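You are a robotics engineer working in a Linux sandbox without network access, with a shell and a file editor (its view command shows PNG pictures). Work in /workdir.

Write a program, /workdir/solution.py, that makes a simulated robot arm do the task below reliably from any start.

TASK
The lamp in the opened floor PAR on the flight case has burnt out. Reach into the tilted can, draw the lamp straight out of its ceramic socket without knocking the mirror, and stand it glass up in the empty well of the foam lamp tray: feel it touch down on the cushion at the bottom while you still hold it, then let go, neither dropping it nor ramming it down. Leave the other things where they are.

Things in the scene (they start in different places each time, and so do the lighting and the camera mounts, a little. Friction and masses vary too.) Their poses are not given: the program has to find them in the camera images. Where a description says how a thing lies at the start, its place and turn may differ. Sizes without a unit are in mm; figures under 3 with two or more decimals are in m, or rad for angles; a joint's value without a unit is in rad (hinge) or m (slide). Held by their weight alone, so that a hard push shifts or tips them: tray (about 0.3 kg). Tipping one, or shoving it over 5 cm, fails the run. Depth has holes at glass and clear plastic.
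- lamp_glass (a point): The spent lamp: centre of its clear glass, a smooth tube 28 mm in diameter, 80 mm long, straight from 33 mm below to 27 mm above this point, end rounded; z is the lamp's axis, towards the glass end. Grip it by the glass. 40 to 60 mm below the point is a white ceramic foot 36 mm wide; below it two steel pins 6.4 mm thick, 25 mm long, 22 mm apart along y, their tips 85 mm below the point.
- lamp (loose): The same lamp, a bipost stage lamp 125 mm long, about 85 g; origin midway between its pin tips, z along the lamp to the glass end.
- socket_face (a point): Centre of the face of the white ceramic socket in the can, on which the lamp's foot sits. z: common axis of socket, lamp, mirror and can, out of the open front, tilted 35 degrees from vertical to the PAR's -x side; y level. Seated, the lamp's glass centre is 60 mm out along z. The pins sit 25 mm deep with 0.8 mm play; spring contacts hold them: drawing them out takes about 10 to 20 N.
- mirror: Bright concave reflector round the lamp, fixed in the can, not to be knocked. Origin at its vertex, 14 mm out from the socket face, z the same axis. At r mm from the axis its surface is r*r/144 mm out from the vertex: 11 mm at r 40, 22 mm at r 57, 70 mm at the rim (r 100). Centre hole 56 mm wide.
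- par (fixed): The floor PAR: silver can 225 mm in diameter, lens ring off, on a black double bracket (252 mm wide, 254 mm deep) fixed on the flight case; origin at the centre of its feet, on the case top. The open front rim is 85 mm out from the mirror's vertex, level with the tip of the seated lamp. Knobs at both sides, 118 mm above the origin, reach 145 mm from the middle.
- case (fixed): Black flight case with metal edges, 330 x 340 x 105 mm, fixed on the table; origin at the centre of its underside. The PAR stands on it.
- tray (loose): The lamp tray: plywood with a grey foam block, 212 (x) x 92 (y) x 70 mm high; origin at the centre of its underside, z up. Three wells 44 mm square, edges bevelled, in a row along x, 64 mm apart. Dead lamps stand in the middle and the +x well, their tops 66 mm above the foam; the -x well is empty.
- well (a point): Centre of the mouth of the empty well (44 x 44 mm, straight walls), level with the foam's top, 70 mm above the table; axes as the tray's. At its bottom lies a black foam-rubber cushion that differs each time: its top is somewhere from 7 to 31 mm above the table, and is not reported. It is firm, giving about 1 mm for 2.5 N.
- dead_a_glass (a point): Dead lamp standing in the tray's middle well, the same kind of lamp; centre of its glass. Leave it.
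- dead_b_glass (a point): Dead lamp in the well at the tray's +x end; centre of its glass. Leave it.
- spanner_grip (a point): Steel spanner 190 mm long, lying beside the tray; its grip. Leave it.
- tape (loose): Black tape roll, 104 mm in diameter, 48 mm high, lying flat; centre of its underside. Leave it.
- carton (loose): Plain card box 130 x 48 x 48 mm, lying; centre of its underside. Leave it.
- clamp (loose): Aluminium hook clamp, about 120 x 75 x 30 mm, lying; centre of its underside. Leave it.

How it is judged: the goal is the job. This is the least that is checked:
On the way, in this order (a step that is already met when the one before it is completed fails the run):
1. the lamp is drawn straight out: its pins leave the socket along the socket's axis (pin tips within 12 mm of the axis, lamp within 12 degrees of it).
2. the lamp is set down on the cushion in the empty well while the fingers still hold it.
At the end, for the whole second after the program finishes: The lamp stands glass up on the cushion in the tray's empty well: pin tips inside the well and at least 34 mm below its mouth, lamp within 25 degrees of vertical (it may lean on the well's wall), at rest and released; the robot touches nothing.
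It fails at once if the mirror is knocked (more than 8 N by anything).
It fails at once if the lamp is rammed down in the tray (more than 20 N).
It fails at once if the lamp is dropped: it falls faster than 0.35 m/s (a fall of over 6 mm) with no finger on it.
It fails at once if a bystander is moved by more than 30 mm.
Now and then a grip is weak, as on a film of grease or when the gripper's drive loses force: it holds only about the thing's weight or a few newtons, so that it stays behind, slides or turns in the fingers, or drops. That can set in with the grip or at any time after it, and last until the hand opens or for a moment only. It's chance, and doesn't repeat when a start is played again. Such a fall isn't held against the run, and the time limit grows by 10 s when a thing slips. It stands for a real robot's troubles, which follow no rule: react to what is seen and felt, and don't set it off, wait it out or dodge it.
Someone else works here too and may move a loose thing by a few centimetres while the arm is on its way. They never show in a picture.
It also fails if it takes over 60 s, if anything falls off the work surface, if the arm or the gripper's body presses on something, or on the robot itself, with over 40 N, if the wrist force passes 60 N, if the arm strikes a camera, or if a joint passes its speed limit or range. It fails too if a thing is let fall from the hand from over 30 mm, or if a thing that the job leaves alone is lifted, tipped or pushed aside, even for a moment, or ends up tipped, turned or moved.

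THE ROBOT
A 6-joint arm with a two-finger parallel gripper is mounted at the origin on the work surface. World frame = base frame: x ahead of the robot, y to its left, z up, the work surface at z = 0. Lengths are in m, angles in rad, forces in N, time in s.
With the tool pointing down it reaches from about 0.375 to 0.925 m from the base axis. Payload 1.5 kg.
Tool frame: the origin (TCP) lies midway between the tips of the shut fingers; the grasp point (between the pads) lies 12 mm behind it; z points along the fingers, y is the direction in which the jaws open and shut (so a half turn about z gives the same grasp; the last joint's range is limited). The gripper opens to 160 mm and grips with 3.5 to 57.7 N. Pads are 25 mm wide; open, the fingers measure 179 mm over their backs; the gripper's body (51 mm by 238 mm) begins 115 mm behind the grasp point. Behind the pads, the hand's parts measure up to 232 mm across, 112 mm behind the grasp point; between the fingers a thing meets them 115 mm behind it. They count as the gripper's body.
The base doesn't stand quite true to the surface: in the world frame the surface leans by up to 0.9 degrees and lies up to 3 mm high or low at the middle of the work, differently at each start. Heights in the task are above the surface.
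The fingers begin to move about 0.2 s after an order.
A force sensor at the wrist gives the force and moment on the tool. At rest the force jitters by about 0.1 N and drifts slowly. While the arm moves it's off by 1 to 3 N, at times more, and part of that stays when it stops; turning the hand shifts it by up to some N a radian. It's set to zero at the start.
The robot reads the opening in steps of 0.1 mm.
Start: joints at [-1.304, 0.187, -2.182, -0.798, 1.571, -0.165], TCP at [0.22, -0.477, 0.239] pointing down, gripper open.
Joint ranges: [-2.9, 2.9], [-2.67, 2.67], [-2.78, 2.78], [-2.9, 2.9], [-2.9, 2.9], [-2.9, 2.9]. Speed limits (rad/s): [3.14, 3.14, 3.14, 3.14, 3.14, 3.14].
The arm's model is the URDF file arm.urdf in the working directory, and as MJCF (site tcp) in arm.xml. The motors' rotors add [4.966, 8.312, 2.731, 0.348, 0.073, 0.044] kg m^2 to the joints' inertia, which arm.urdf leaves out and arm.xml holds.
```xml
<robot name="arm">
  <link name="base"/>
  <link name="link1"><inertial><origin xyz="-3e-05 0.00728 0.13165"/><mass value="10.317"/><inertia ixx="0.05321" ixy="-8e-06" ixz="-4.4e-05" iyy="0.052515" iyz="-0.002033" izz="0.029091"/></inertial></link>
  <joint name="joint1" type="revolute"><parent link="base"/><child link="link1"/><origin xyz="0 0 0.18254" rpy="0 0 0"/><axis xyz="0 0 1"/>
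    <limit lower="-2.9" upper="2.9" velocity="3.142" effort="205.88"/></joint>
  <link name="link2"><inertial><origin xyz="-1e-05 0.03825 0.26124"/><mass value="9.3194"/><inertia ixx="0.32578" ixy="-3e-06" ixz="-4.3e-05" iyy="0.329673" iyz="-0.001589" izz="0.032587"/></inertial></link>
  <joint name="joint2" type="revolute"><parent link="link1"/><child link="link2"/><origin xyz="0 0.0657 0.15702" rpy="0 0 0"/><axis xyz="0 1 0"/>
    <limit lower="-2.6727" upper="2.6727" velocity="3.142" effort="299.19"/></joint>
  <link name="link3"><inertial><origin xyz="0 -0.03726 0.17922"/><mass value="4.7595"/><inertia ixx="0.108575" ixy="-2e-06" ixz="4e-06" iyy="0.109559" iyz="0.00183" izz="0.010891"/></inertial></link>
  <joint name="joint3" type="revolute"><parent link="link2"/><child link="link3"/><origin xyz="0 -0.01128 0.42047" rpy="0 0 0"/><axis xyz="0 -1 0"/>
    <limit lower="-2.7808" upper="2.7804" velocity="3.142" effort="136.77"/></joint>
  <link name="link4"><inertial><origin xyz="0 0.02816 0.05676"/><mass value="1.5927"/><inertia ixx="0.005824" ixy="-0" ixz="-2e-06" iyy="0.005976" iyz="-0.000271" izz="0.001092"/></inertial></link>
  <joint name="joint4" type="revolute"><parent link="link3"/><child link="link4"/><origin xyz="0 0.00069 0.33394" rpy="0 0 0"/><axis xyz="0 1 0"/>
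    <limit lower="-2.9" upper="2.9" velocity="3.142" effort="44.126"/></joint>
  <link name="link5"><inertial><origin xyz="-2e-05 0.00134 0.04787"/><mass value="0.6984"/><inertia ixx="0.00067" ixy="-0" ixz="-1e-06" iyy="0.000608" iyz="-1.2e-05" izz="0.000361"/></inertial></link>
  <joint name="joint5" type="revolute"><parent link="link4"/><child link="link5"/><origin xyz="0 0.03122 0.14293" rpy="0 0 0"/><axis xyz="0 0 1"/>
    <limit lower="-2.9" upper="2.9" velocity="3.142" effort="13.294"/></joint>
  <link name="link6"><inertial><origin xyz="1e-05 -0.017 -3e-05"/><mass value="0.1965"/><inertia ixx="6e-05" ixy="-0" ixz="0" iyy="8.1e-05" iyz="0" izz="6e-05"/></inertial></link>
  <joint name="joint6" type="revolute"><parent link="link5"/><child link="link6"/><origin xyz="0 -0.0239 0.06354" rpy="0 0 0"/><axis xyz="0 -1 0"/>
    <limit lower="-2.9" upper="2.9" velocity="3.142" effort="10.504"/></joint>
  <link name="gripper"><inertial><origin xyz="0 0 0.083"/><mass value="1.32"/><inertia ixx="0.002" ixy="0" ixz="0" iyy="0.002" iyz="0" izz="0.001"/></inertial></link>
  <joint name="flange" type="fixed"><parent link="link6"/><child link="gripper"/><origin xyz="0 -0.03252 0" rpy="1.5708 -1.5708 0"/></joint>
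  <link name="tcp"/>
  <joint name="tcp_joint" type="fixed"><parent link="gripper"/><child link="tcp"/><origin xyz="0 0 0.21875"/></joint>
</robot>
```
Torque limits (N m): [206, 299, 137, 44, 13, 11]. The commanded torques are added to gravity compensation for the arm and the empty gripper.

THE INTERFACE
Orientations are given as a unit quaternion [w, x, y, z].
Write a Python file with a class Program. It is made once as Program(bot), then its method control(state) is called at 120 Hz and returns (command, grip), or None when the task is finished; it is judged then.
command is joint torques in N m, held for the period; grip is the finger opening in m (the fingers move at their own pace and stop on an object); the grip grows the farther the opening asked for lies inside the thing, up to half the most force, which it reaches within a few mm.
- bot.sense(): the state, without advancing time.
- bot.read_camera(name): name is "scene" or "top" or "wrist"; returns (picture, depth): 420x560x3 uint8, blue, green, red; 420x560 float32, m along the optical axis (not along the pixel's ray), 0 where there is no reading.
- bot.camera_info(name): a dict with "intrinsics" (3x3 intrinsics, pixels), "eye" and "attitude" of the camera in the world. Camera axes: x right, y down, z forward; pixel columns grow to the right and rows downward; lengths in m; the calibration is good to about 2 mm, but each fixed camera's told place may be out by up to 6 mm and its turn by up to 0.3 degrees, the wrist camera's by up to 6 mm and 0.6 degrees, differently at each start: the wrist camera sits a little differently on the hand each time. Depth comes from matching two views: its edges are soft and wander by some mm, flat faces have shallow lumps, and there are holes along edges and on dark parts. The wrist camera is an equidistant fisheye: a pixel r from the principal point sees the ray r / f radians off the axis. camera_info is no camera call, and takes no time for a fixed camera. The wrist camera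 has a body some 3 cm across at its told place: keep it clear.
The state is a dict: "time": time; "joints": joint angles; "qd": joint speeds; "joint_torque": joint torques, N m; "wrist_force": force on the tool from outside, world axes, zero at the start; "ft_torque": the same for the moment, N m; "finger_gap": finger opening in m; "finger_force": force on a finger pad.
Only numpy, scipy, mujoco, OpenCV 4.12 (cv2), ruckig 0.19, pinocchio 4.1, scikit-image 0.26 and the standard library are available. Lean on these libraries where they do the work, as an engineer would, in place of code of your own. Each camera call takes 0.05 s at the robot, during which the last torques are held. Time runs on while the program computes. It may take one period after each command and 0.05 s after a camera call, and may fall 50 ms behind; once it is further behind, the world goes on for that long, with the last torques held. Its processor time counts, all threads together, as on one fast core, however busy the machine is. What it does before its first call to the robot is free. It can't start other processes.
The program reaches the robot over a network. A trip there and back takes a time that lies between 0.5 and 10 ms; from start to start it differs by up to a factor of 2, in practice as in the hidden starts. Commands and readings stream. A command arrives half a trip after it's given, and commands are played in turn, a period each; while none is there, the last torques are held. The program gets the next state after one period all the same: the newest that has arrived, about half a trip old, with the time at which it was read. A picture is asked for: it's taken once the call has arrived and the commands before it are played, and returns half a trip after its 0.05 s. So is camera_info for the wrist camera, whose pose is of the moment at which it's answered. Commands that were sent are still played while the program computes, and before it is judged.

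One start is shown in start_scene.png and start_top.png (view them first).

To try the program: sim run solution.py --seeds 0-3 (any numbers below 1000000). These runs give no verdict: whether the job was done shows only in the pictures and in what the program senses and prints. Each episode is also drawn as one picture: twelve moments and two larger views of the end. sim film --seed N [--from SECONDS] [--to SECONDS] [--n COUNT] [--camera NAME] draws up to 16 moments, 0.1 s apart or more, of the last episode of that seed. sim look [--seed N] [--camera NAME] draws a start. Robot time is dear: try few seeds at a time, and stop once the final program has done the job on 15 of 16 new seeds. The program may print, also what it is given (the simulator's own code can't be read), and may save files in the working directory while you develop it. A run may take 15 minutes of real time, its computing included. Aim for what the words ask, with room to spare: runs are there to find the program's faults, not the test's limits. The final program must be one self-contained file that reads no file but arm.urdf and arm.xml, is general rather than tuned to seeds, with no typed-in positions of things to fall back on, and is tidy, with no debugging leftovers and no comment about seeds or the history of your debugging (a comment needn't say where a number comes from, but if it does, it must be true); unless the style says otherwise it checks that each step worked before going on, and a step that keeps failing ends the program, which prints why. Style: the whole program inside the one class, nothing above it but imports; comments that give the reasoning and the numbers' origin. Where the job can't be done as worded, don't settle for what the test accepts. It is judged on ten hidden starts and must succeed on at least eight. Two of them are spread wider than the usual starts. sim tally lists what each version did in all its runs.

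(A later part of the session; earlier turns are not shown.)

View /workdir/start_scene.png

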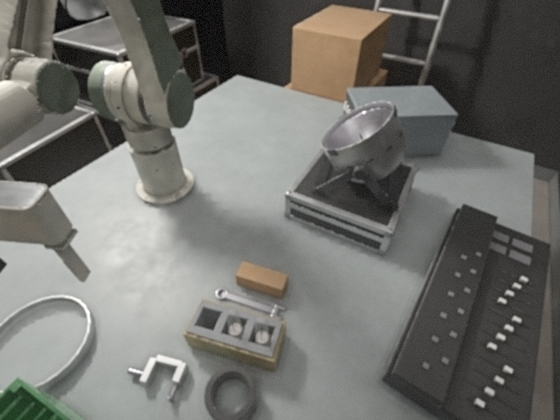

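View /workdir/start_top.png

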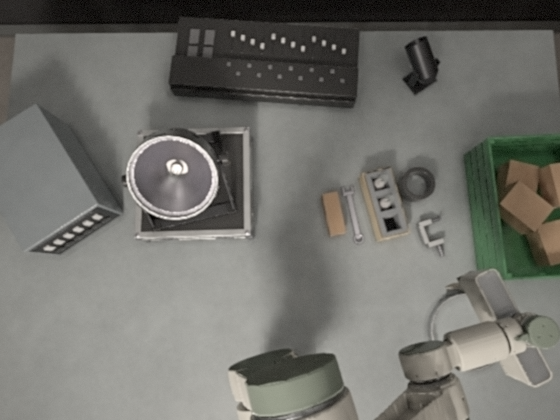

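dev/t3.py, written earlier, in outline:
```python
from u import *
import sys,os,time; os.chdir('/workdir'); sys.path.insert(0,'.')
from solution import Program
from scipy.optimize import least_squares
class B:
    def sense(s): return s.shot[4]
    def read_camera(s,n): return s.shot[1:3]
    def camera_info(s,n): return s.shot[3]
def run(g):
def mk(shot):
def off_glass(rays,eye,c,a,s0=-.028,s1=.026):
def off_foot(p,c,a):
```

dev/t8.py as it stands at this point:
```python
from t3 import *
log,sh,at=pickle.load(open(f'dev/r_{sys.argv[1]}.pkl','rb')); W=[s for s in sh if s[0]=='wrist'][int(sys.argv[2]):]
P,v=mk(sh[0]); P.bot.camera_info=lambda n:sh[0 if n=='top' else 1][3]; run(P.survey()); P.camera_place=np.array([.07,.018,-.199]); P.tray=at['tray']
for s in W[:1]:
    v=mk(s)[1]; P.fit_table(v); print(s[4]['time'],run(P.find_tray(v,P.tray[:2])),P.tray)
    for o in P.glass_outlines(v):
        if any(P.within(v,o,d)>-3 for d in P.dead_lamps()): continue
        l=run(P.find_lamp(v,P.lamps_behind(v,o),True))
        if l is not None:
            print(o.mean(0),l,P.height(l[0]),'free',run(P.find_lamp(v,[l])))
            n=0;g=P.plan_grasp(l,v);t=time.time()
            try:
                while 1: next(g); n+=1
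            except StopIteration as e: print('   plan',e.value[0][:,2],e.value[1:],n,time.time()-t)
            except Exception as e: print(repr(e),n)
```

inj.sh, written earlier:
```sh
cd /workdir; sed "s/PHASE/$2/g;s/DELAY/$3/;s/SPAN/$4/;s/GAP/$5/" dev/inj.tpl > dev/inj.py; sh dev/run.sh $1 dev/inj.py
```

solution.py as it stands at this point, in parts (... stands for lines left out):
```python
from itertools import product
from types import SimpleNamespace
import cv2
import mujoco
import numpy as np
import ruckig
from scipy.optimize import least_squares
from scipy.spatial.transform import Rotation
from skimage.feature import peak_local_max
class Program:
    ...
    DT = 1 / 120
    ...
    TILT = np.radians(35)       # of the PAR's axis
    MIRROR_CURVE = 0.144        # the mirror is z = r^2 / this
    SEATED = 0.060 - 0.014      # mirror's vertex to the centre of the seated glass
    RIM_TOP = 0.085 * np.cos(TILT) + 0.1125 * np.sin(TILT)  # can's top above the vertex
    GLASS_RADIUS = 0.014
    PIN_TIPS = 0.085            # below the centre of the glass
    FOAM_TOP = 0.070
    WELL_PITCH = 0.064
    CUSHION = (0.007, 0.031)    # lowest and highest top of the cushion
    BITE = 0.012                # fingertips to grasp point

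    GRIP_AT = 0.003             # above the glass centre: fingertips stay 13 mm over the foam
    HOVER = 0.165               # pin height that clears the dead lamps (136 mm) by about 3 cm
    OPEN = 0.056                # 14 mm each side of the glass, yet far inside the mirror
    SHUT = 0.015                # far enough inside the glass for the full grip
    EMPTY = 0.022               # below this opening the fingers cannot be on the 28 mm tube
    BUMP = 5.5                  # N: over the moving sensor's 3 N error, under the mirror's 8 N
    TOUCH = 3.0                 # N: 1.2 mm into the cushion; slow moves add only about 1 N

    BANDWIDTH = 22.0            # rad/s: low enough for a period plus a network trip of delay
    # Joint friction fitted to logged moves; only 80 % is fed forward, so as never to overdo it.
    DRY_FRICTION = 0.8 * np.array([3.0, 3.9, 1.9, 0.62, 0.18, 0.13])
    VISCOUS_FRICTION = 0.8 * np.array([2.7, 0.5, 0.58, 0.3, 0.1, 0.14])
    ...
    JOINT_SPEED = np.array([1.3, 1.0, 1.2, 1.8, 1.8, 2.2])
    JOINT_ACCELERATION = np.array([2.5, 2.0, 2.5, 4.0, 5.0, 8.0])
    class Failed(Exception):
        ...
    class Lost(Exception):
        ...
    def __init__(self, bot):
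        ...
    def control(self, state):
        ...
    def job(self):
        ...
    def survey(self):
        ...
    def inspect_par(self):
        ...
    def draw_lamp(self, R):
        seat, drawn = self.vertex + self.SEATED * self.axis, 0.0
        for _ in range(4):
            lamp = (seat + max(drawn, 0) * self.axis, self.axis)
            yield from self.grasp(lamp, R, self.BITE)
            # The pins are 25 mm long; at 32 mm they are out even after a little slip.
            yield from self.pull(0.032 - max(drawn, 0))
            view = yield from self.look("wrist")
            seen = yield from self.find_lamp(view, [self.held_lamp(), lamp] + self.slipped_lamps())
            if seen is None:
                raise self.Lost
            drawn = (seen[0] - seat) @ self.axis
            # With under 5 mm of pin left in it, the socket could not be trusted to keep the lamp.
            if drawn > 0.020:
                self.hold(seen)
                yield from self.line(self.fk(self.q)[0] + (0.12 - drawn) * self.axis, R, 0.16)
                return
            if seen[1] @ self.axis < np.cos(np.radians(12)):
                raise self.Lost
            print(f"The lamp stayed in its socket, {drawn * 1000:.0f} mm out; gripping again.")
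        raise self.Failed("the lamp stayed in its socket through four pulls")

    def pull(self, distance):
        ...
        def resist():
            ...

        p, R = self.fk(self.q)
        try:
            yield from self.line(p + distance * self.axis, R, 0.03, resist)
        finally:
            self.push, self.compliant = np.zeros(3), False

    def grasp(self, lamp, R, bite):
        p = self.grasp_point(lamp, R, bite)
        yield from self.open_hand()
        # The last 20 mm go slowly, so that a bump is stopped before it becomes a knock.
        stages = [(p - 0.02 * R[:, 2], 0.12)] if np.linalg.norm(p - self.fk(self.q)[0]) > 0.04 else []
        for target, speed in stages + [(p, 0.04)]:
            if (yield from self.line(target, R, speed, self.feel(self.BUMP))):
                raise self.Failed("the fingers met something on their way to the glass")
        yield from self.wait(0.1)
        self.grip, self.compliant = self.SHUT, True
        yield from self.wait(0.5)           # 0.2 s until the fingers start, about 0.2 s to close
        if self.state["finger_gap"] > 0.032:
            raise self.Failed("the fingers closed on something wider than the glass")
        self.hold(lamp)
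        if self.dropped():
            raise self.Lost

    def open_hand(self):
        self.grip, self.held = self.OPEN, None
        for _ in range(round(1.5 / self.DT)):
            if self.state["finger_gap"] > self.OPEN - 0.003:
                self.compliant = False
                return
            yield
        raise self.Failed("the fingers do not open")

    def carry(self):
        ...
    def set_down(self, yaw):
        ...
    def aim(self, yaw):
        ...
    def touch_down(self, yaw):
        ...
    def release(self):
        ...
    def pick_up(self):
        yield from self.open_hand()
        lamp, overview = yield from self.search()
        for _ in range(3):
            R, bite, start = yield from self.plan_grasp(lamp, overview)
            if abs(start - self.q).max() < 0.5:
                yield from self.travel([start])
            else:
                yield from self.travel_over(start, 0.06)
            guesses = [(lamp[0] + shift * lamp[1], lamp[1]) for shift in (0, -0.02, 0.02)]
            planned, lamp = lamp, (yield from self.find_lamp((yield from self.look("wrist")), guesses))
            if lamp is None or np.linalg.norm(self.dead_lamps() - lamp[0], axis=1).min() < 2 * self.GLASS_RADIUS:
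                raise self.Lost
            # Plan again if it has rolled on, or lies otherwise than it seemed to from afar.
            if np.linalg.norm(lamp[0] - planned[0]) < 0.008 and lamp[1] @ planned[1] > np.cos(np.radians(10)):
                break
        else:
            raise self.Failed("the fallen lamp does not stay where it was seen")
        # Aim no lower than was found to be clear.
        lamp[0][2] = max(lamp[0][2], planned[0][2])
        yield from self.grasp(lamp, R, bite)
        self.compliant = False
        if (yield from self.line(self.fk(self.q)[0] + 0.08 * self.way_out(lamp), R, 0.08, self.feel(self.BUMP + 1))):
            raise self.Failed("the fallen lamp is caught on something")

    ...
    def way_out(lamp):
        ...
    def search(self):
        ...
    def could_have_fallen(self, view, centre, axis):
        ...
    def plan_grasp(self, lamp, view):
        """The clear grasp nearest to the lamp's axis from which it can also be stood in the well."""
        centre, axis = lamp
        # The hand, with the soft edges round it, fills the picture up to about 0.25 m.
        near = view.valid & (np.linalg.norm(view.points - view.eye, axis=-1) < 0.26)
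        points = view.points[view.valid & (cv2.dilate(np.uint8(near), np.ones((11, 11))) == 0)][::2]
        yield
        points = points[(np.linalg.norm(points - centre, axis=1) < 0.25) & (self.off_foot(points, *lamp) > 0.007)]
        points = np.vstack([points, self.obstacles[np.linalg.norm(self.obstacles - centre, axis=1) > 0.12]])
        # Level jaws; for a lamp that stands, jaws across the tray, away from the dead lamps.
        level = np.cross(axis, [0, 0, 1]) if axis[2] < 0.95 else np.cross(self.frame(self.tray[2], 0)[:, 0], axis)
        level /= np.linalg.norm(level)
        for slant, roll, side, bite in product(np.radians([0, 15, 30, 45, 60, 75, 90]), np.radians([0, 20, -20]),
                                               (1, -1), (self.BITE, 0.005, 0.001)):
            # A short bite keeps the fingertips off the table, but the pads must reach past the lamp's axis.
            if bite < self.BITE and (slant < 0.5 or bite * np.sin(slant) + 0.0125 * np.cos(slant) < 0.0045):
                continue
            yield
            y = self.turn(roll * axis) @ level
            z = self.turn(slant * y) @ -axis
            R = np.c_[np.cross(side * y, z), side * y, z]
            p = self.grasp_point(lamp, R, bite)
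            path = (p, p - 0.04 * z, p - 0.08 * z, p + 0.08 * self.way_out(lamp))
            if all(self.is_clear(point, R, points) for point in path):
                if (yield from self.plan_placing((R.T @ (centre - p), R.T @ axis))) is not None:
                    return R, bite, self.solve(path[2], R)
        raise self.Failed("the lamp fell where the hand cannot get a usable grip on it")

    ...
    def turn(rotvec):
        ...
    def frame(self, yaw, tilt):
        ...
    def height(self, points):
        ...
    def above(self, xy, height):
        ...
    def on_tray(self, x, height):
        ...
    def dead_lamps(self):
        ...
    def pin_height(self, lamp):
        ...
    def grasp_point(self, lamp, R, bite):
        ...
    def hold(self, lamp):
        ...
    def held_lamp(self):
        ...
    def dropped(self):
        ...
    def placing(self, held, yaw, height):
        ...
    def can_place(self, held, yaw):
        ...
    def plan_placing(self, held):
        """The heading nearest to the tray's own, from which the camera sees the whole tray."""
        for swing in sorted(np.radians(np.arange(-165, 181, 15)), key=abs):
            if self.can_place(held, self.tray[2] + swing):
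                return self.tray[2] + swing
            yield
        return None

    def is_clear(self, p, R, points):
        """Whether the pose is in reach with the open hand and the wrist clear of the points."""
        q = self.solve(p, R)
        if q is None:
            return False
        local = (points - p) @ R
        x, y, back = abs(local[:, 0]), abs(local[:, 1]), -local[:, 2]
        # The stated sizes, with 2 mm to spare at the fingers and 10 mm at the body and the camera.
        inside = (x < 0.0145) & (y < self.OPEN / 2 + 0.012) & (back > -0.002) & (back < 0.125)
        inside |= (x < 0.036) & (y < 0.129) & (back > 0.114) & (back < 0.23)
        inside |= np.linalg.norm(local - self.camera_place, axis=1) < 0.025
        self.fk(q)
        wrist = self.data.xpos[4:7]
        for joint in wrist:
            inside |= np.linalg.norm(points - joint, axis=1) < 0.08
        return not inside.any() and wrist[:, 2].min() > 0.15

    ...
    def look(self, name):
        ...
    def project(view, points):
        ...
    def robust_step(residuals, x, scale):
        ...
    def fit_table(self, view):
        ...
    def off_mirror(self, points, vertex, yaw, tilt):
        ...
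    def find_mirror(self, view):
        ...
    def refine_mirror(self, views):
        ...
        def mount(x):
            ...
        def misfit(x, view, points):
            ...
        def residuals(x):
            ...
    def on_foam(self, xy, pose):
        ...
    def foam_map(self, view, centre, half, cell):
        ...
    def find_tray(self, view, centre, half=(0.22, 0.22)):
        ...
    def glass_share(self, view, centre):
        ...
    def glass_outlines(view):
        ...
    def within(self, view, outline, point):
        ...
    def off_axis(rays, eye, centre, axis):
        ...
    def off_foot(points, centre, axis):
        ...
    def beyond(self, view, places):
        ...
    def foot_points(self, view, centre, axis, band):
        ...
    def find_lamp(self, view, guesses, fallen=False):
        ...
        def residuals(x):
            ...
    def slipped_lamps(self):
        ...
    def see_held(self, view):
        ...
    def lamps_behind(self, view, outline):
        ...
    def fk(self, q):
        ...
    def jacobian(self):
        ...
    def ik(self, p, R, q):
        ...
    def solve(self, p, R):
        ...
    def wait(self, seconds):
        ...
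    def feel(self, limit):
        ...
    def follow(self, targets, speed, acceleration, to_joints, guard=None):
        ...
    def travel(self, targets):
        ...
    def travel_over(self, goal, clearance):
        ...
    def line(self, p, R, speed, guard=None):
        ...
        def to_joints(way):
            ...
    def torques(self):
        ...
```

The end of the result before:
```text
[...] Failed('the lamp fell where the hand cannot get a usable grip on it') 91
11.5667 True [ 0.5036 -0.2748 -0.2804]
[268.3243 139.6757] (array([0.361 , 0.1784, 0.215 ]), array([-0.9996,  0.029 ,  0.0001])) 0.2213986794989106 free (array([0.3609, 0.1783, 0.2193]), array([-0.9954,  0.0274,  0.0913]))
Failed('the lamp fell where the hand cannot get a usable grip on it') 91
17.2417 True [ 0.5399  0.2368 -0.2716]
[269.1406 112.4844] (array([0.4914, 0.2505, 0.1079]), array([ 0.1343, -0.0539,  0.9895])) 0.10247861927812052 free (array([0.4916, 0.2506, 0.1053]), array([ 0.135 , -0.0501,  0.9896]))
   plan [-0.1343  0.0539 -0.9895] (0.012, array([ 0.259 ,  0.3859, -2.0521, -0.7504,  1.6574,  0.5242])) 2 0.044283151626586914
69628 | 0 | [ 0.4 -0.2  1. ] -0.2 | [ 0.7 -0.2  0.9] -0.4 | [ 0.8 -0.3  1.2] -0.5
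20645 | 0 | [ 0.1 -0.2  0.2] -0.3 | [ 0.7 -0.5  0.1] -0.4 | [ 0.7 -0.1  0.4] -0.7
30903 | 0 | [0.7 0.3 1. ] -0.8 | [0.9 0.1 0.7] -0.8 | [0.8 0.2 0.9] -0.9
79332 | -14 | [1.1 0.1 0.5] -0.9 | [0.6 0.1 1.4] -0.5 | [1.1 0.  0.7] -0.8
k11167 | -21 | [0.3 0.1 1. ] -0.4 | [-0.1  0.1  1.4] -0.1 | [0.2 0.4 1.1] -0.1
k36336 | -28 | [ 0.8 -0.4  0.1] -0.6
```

```bash
cd /workdir/dev; cat > t10.py <<'E'
from t3 import *
for k in ('k45905','k36336'):
    log,sh,at=pickle.load(open(f'dev/r_{k}.pkl','rb')); W=[s for s in sh if s[0]=='wrist'][3:]
    P,v=mk(sh[0]); P.bot.camera_info=lambda n:sh[0 if n=='top' else 1][3]; run(P.survey()); P.camera_place=np.array([.07,.018,-.199])
    v=mk(W[0])[1]; P.fit_table(v); run(P.find_tray(v,P.tray[:2]))
    for sl in (-90,-75,-60,-45,-35,35,45,60,75,90):
        a=np.array([np.sin(np.radians(sl)),0,-np.cos(np.radians(sl))]); held=(np.array([0,0,-.005])-.003*a,a)
        print(sl,[w for w in range(-165,181,15) if P.can_place(held,P.tray[2]+np.radians(w))])
    for o in P.glass_outlines(v):
        if any(P.within(v,o,d)>-3 for d in P.dead_lamps()): continue
        l=run(P.find_lamp(v,P.lamps_behind(v,o),True))
        if l is None: continue
        ic=P.is_clear
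        def spy(p,R,pts):
            r=ic(p,R,pts)
            if np.linalg.norm(p-l[0])<.02 and abs(R[2,1])<.1:
                L=(pts-p)@R; x,y,b=abs(L[:,0]),abs(L[:,1]),-L[:,2]; q=P.solve(p,R)
                print(round(np.degrees(np.arctan2(R[:,0]@l[1],-R[:,2]@l[1]))),r,q,((x<.0145)&(y<.04)&(b>-.002)&(b<.125)).sum(),((x<.036)&(y<.129)&(b>.114)&(b<.23)).sum())
            return r
        P.is_clear=spy
        try: run(P.plan_grasp(l,v))
        except Exception as e: print(e)
E
python3 t10.py
```

```text
-90 []
-75 [-135, -120, -105, -90]
-60 [-165, -150, -135, -120, -105, -90, -75, 75]
-45 [-165, -150, -135, -120, -105, -90, -75, 75, 90]
-35 [-165, -150, -135, -120, -105, -90, -75, 0, 75, 90, 105, 180]
35 [-105, -90, -75, 0, 15, 30, 45, 60, 75, 90, 180]
45 [-105, -90, 15, 30, 45, 60, 75]
60 [-105, 15, 30, 45, 60]
75 []
90 []
0 False None 328 2554
0 False None 328 2554
15 False [-0.2953  1.2572 -0.9021  0.7049  1.2377 -0.0928] 111 862
-15 False None 111 862
30 False [-0.3078  1.0282 -1.3111  0.2499  1.2626 -0.1848] 116 578
30 False [-0.3048  1.033  -1.2846  0.2722  1.2651 -0.1832] 73 448
30 False [-0.3032  1.0359 -1.2691  0.285   1.2666 -0.1823] 61 383
-30 False None 116 578
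-30 False None 73 448
-30 False None 61 383
45 False [-0.3297  0.8618 -1.6482 -0.1907  1.3056 -0.2751] 114 63
45 False [-0.327   0.8592 -1.6298 -0.1691  1.3074 -0.273 ] 69 0
45 False [-0.3254  0.8579 -1.6191 -0.1568  1.3085 -0.2718] 56 0
-45 False None 114 63
-45 False None 69 0
-45 False None 56 0
60 False [-0.3625  0.7613 -1.9414 -0.6454  1.3689 -0.3623] 119 0
60 False [-0.3603  0.751  -1.9298 -0.6231  1.37   -0.3603] 68 0
60 False [-0.359   0.7453 -1.923  -0.6104  1.3706 -0.3591] 57 0
-60 False None 119 0
-60 False None 68 0
-60 False None 57 0
75 False [-0.4084  0.7503 -2.1939 -1.1376  1.456  -0.4448] 123 0
75 False [-0.407   0.732  -2.1894 -1.1146  1.4563 -0.4434] 63 0
-75 False [-0.4084  0.7503 -2.1939 -1.1376  1.456   2.6968] 123 0
-75 False [-0.407   0.732  -2.1894 -1.1146  1.4563  2.6982] 63 0
90 False [-0.4699  0.8659 -2.3935 -1.6885  1.5708 -0.52  ] 132 0
90 False [-0.4699  0.8415 -2.3976 -1.6682  1.5708 -0.52  ] 69 0
-90 False [-0.4699  0.8659 -2.3935 -1.6885  1.5708  2.6216] 132 0
-90 False [-0.4699  0.8415 -2.3976 -1.6682  1.5708  2.6216] 69 0
the lamp fell where the hand cannot get a usable grip on it
-90 []
-75 [-120, -105, -90, -75, 60]
-60 [-120, -105, -90, -75, 60, 75]
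-45 [-120, -105, -90, -75, 60, 75, 90, 105]
-35 [-120, -105, -90, -75, -15, 0, 60, 75, 90, 105]
35 [-120, -105, -90, -75, 60, 75, 90, 105]
45 [-120, -105, -90, -75, 60, 75, 90, 105]
60 [-120, -105, 60, 75, 90]
75 [60]
90 []
0 False None 1055 0
0 False None 1055 0
15 False None 800 0
-15 False None 800 0
30 False None 434 0
30 False None 317 0
30 False None 247 0
-30 False None 434 0
-30 False None 317 0
-30 False None 247 0
45 False None 336 0
45 False None 207 0
45 False None 118 0
-45 False None 336 0
-45 False None 207 0
-45 False None 118 0
60 False None 313 0
60 False None 150 0
60 False None 57 0
-60 False None 313 0
-60 False None 150 0
-60 False None 57 0
75 False None 334 0
75 False None 96 0
-75 False None 334 0
-75 False None 96 0
90 False None 401 0
90 False None 44 0
-90 False None 401 0
-90 False None 44 0
the lamp fell where the hand cannot get a usable grip on it
```

```bash
cd /workdir; python3 - <<'E'
s=open('solution.py').read()
def rep(a,b):
    global s
    assert s.count(a)==1,(s.count(a),a); s=s.replace(a,b)
rep('''        # The hand, with the soft edges round it, fills the picture up to about 0.25 m.
        near = view.valid & (np.linalg.norm(view.points - view.eye, axis=-1) < 0.26)
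        points = view.points[view.valid & (cv2.dilate(np.uint8(near), np.ones((11, 11))) == 0)][::2]
''','''        # Leave out the hand (its fingertips are 0.22 m from the camera) and the smear round it and the glass.
        hand = view.valid & (np.linalg.norm(view.points - view.eye, axis=-1) < 0.26)
        smear = cv2.polylines(cv2.dilate(np.uint8(hand), np.ones((11, 11))), self.glass_outlines(view), True, 1, 5)
        points = view.points[view.valid & (smear == 0)][::2]
''')
rep('''    OPEN = 0.056                # 14 mm each side of the glass, yet far inside the mirror
''','''    OPEN = 0.056                # 14 mm each side of the glass, yet far inside the mirror
    NARROW = 0.044              # 8 mm each side: for a lamp that has fallen among other things
''')
rep("def grasp(self, lamp, R, bite):\n        p = self.grasp_point(lamp, R, bite)\n        yield from self.open_hand()","def grasp(self, lamp, R, bite, opening):\n        p = self.grasp_point(lamp, R, bite)\n        yield from self.open_hand(opening)")
rep("self.grasp(lamp, R, self.BITE)","self.grasp(lamp, R, self.BITE, self.OPEN)")
rep("self.grasp(lamp, R, bite)","self.grasp(lamp, R, bite, self.NARROW)")
rep('''    def open_hand(self):
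        self.grip, self.held = self.OPEN, None''','''    def open_hand(self, opening=OPEN):
        self.grip, self.held = opening, None''')
rep('''self.state["finger_gap"] > self.OPEN - 0.003''','''abs(self.state["finger_gap"] - opening) < 0.003''')
rep("def is_clear(self, p, R, points):","def is_clear(self, p, R, points, opening=OPEN):")
rep("(y < self.OPEN / 2 + 0.012)","(y < opening / 2 + 0.012)")
rep("self.is_clear(point, R, points) for","self.is_clear(point, R, points, self.NARROW) for")
open('solution.py','w').write(s)
E
cd dev; python3 t8.py k45905 3; python3 t8.py k36336 3;  sh inj.sh 10 carry 1.5 0.4 0.034;  sh inj.sh 13 pull 1.6 0.4 0.034; sh inj.sh 14 pull 2.0 0.09 0.029
```

```text
14.4583 True [ 0.5454 -0.2494  0.2362]
[208.6818 162.0341] (array([ 0.4707, -0.1439,  0.0172]), array([ 0.9987,  0.05  , -0.    ])) 0.018584303602105487 free (array([ 0.4706, -0.1437,  0.0163]), array([ 0.9984,  0.054 , -0.0188]))
Failed('the lamp fell where the hand cannot get a usable grip on it') 91
11.5667 True [ 0.5036 -0.2748 -0.2804]
[268.3243 139.6757] (array([0.361 , 0.1784, 0.215 ]), array([-0.9996,  0.029 ,  0.0001])) 0.2213986794989106 free (array([0.3609, 0.1783, 0.2193]), array([-0.9954,  0.0274,  0.0913]))
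Failed('the lamp fell where the hand cannot get a usable grip on it') 91
seed 10: ran (17.93 s)
  peaks (forces smoothed over 0.04 s; joint_speed as a share of its limit): {'wrist_N': 6.51, 'joint_speed': 0.71}
  printed:
    0.47 tray True [ 0.5445 -0.2476  0.2389]
    5.43 par [0.6261 0.2377 0.2146] -0.051 [ 1.8918  4.1693  0.      0.2973 -0.499   0.    ]
    8.07 held [-0.1 -0.1 -8.9] [-0.  0.] gap 27.3 f 28.8
    9.48 held [-0.2 -0.8 -7.8] [-1.1  0.1] gap 27.3 f 28.8
    The lamp got away; looking for it.
    14.81 tray True [ 0.5454 -0.249   0.2405]
    14.88 found (array([ 0.4519, -0.1766,  0.0209]), array([ 0.8641, -0.5034, -0.    ]))
    Stopped: the lamp fell where the hand cannot get a usable grip on it.
    log 45905 16.6333
seed 10 drawn, picture: /workdir/pics/film_27_10.png
1 run
seed 13: ran (13.82 s)
  peaks (forces smoothed over 0.04 s; joint_speed as a share of its limit): {'wrist_N': 7.04, 'joint_speed': 0.71}
  printed:
    0.47 tray True [0.4852 0.2631 2.7798]
    4.31 par [ 0.4809 -0.2202  0.2187] -0.253 [-2.0367 -3.2397  0.      2.463  -1.5554  0.    ]
    6.87 held [ 0.9  0.  -9.1] [-20.9  -0. ] gap 27.3 f 28.8
    8.29 held [ 0.5 -0.6 -7.9] [-21.2  -0.4] gap 27.3 f 28.8
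    The lamp got away; looking for it.
    11.72 tray True [ 0.4804  0.2521 -0.3327]
    11.76 found (array([ 0.3876, -0.2089,  0.2254]), array([-0.99  , -0.1407,  0.    ]))
    Stopped: the lamp fell where the hand cannot get a usable grip on it.
    log 810 12.5167
seed 13 drawn, picture: /workdir/pics/film_28_13.png
1 run
seed 14: ran (14.57 s)
  peaks (forces smoothed over 0.04 s; joint_speed as a share of its limit): {'wrist_N': 7.65, 'joint_speed': 0.71}
  printed:
    0.47 tray True [0.5274 0.1548 0.1521]
    4.75 par [ 0.6427 -0.1993  0.2192] 0.148 [ 0.7197 -1.0115  0.      0.1523 -0.9526  0.    ]
    7.32 held [-0.2 -0.  -8.8] [-0.  0.] gap 27.3 f 28.9
    8.74 held [ 0.  -0.1 -7.8] [-0.3  0.3] gap 27.3 f 28.8
    The lamp got away; looking for it.
    12.47 tray True [0.5336 0.1448 0.1591]
    12.51 found (array([ 0.5295, -0.2095,  0.2264]), array([-0.9997, -0.0243,  0.0001]))
    Stopped: the lamp fell where the hand cannot get a usable grip on it.
    log 64684 13.2667
seed 14 drawn, picture: /workdir/pics/film_29_14.png
1 run
```

```bash
cd /workdir/dev; cp r_45905.pkl r_m45905.pkl; cp r_64684.pkl r_k64684.pkl; cp r_810.pkl r_k810.pkl; cat > t10.py <<'E'
from t3 import *
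WW=[]
for k in ('k45905','m45905','k810','k64684'):
    log,sh,at=pickle.load(open(f'dev/r_{k}.pkl','rb')); W=[s for s in sh if s[0]=='wrist'][3:]; WW.append(W[0])
    P,v=mk(sh[0]); P.bot.camera_info=lambda n:sh[0 if n=='top' else 1][3]; run(P.survey()); P.camera_place=np.array([.07,.018,-.199])
    v=mk(W[0])[1]; P.fit_table(v); run(P.find_tray(v,P.tray[:2])); o={}
    for sl in (-90,-75,-60,-45,45,60,75,90):
        a=np.array([np.sin(np.radians(sl)),0,-np.cos(np.radians(sl))]); held=(np.array([0,0,-.005])-.003*a,a)
        o[sl]=len([w for w in range(-165,181,15) if P.can_place(held,P.tray[2]+np.radians(w))])
    print(k,o)
    for o in P.glass_outlines(v):
        if any(P.within(v,o,d)>-3 for d in P.dead_lamps()): continue
        l=run(P.find_lamp(v,P.lamps_behind(v,o),True))
        if l is None: continue
        print(l,run(P.find_lamp(v,[l])))
        ic=P.is_clear
        def spy(p,R,pts,*a):
            r=ic(p,R,pts,*a); sl=round(np.degrees(np.arctan2(R[:,0]@l[1],-R[:,2]@l[1])))
            if np.linalg.norm(p-l[0])<.008 and abs(R[2,1])<.1 and abs(sl)>40:
                L=(pts-p)@R; x,y,b=abs(L[:,0]),abs(L[:,1]),-L[:,2]; P.fold=2.7; q=P.solve(p,R); P.fold=2.55; h=(x<.0145)&(y<.034)&(b>-.002)&(b<.125)
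                if q is not None: print(sl,r,q,h.sum(),np.round(1000*(pts[h]-l[0]).mean(0)) if h.any() else '',((x<.036)&(y<.129)&(b>.114)&(b<.23)).sum())
            return r
        P.is_clear=spy
        try: run(P.plan_grasp(l,v))
        except Exception as e: print(e)
cv2.imwrite('dev/a.png',np.hstack([s[1] for s in WW]))
E
python3 t10.py
```

View /workdir/dev/a.png

```text
k45905 {-90: 0, -75: 4, -60: 8, -45: 9, 45: 7, 60: 5, 75: 0, 90: 0}
(array([ 0.4707, -0.1439,  0.0172]), array([ 0.9987,  0.05  , -0.    ])) (array([ 0.4706, -0.1437,  0.0163]), array([ 0.9984,  0.054 , -0.0188]))
45 False [-0.327   0.8592 -1.6298 -0.1691  1.3074 -0.273 ] 16 [  7. -17. -10.] 0
45 False [-0.3254  0.8579 -1.6191 -0.1568  1.3085 -0.2718] 4 [ 7. -9. -6.] 0
60 False [-0.3603  0.751  -1.9298 -0.6231  1.37   -0.3603] 7 [ 4.  1. -5.] 0
60 False [-0.359   0.7453 -1.923  -0.6104  1.3706 -0.3591] 2 [-10.  32.   7.] 0
75 False [-0.407   0.732  -2.1894 -1.1146  1.4563 -0.4434] 6 [-5. 23.  2.] 0
-75 False [-0.407   0.732  -2.1894 -1.1146  1.4563  2.6982] 6 [-5. 23.  2.] 0
90 False [-0.4699  0.8415 -2.3976 -1.6682  1.5708 -0.52  ] 9 [-9. 33.  9.] 0
-90 False [-0.4699  0.8415 -2.3976 -1.6682  1.5708  2.6216] 9 [-9. 33.  9.] 0
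the lamp fell where the hand cannot get a usable grip on it
m45905 {-90: 0, -75: 4, -60: 8, -45: 9, 45: 7, 60: 5, 75: 0, 90: 0}
(array([ 0.4519, -0.1766,  0.0209]), array([ 0.8641, -0.5034, -0.    ])) (array([ 0.4515, -0.1758,  0.0175]), array([ 0.8671, -0.4928, -0.0726]))
45 False [-0.5446  0.8493 -1.6111 -0.1042  1.5587 -0.0121] 107 [ 37. -49.  44.] 0
45 False [-0.5445  0.8484 -1.6    -0.0922  1.5588 -0.012 ] 107 [ 37. -49.  44.] 0
60 False [-0.5461  0.7299 -1.9231 -0.5587  1.5615 -0.0161] 5 [ 19. -49.  43.] 0
60 False [-0.546   0.7245 -1.9159 -0.5462  1.5615 -0.0161] 5 [ 19. -49.  43.] 0
75 True [-0.5483  0.705  -2.1988 -1.0712  1.5654 -0.0201] 0  0
90 True [-0.5513  0.8312 -2.4204 -1.6808  1.5708 -0.0238] 0  0
the lamp fell where the hand cannot get a usable grip on it
k810 {-90: 0, -75: 2, -60: 5, -45: 7, 45: 6, 60: 5, 75: 1, 90: 0}
(array([ 0.3876, -0.2089,  0.2254]), array([-0.99  , -0.1407,  0.    ])) (array([ 0.3866, -0.2086,  0.2365]), array([-0.9623, -0.1242,  0.2419]))
75 False [-0.8341  0.0718 -2.6376 -1.2878  1.7867  2.1825] 120 [-10.  -5.  -6.] 0
-75 False [-0.8341  0.0718 -2.6376 -1.2878  1.7867 -0.9591] 120 [-10.  -5.  -6.] 0
90 False [-0.6969  0.0437 -2.439  -0.9118  1.5708  2.3035] 87 [-10. -13.  -5.] 0
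-90 False [-0.6969  0.0437 -2.439  -0.9118  1.5708 -0.8381] 87 [-10. -13.  -5.] 0
the lamp fell where the hand cannot get a usable grip on it
k64684 {-90: 0, -75: 2, -60: 5, -45: 6, 45: 6, 60: 5, 75: 1, 90: 0}
(array([ 0.5295, -0.2095,  0.2264]), array([-0.9997, -0.0243,  0.0001])) (array([ 0.529 , -0.2097,  0.2404]), array([-0.9537, -0.0288,  0.2993]))
45 False [-0.7867  0.8382 -2.5888 -2.4593  2.109   2.5018] 216 [-10.   2.  -6.] 0
45 False [-0.792   0.8273 -2.5985 -2.4556  2.112   2.4967] 138 [-14.   5.  -5.] 0
-45 False [-0.7867  0.8382 -2.5888 -2.4593  2.109  -0.6398] 216 [-10.   2.  -6.] 0
-45 False [-0.792   0.8273 -2.5985 -2.4556  2.112  -0.6449] 138 [-14.   5.  -5.] 0
60 False [-0.6929  0.4993 -2.5026 -1.8414  1.9056  2.4947] 164 [-10.   7.  -6.] 0
60 False [-0.6959  0.4838 -2.5063 -1.8287  1.9068  2.4918] 76 [-15.  -1.  -4.] 0
-60 False [-0.6929  0.4993 -2.5026 -1.8414  1.9056 -0.6468] 164 [-10.   7.  -6.] 0
-60 False [-0.6959  0.4838 -2.5063 -1.8287  1.9068 -0.6498] 76 [-15.  -1.  -4.] 0
75 False [-0.6057  0.3279 -2.3193 -1.2895  1.7238  2.528 ] 129 [-9.  8. -5.] 0
-75 False [-0.6057  0.3279 -2.3193 -1.2895  1.7238 -0.6136] 129 [-9.  8. -5.] 0
90 False [-0.5317  0.3039 -2.087  -0.82    1.5708  2.5857] 129 [-5.  7. -5.] 0
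-90 False [-0.5317  0.3039 -2.087  -0.82    1.5708 -0.5559] 129 [-5.  7. -5.] 0
the lamp fell where the hand cannot get a usable grip on it
```

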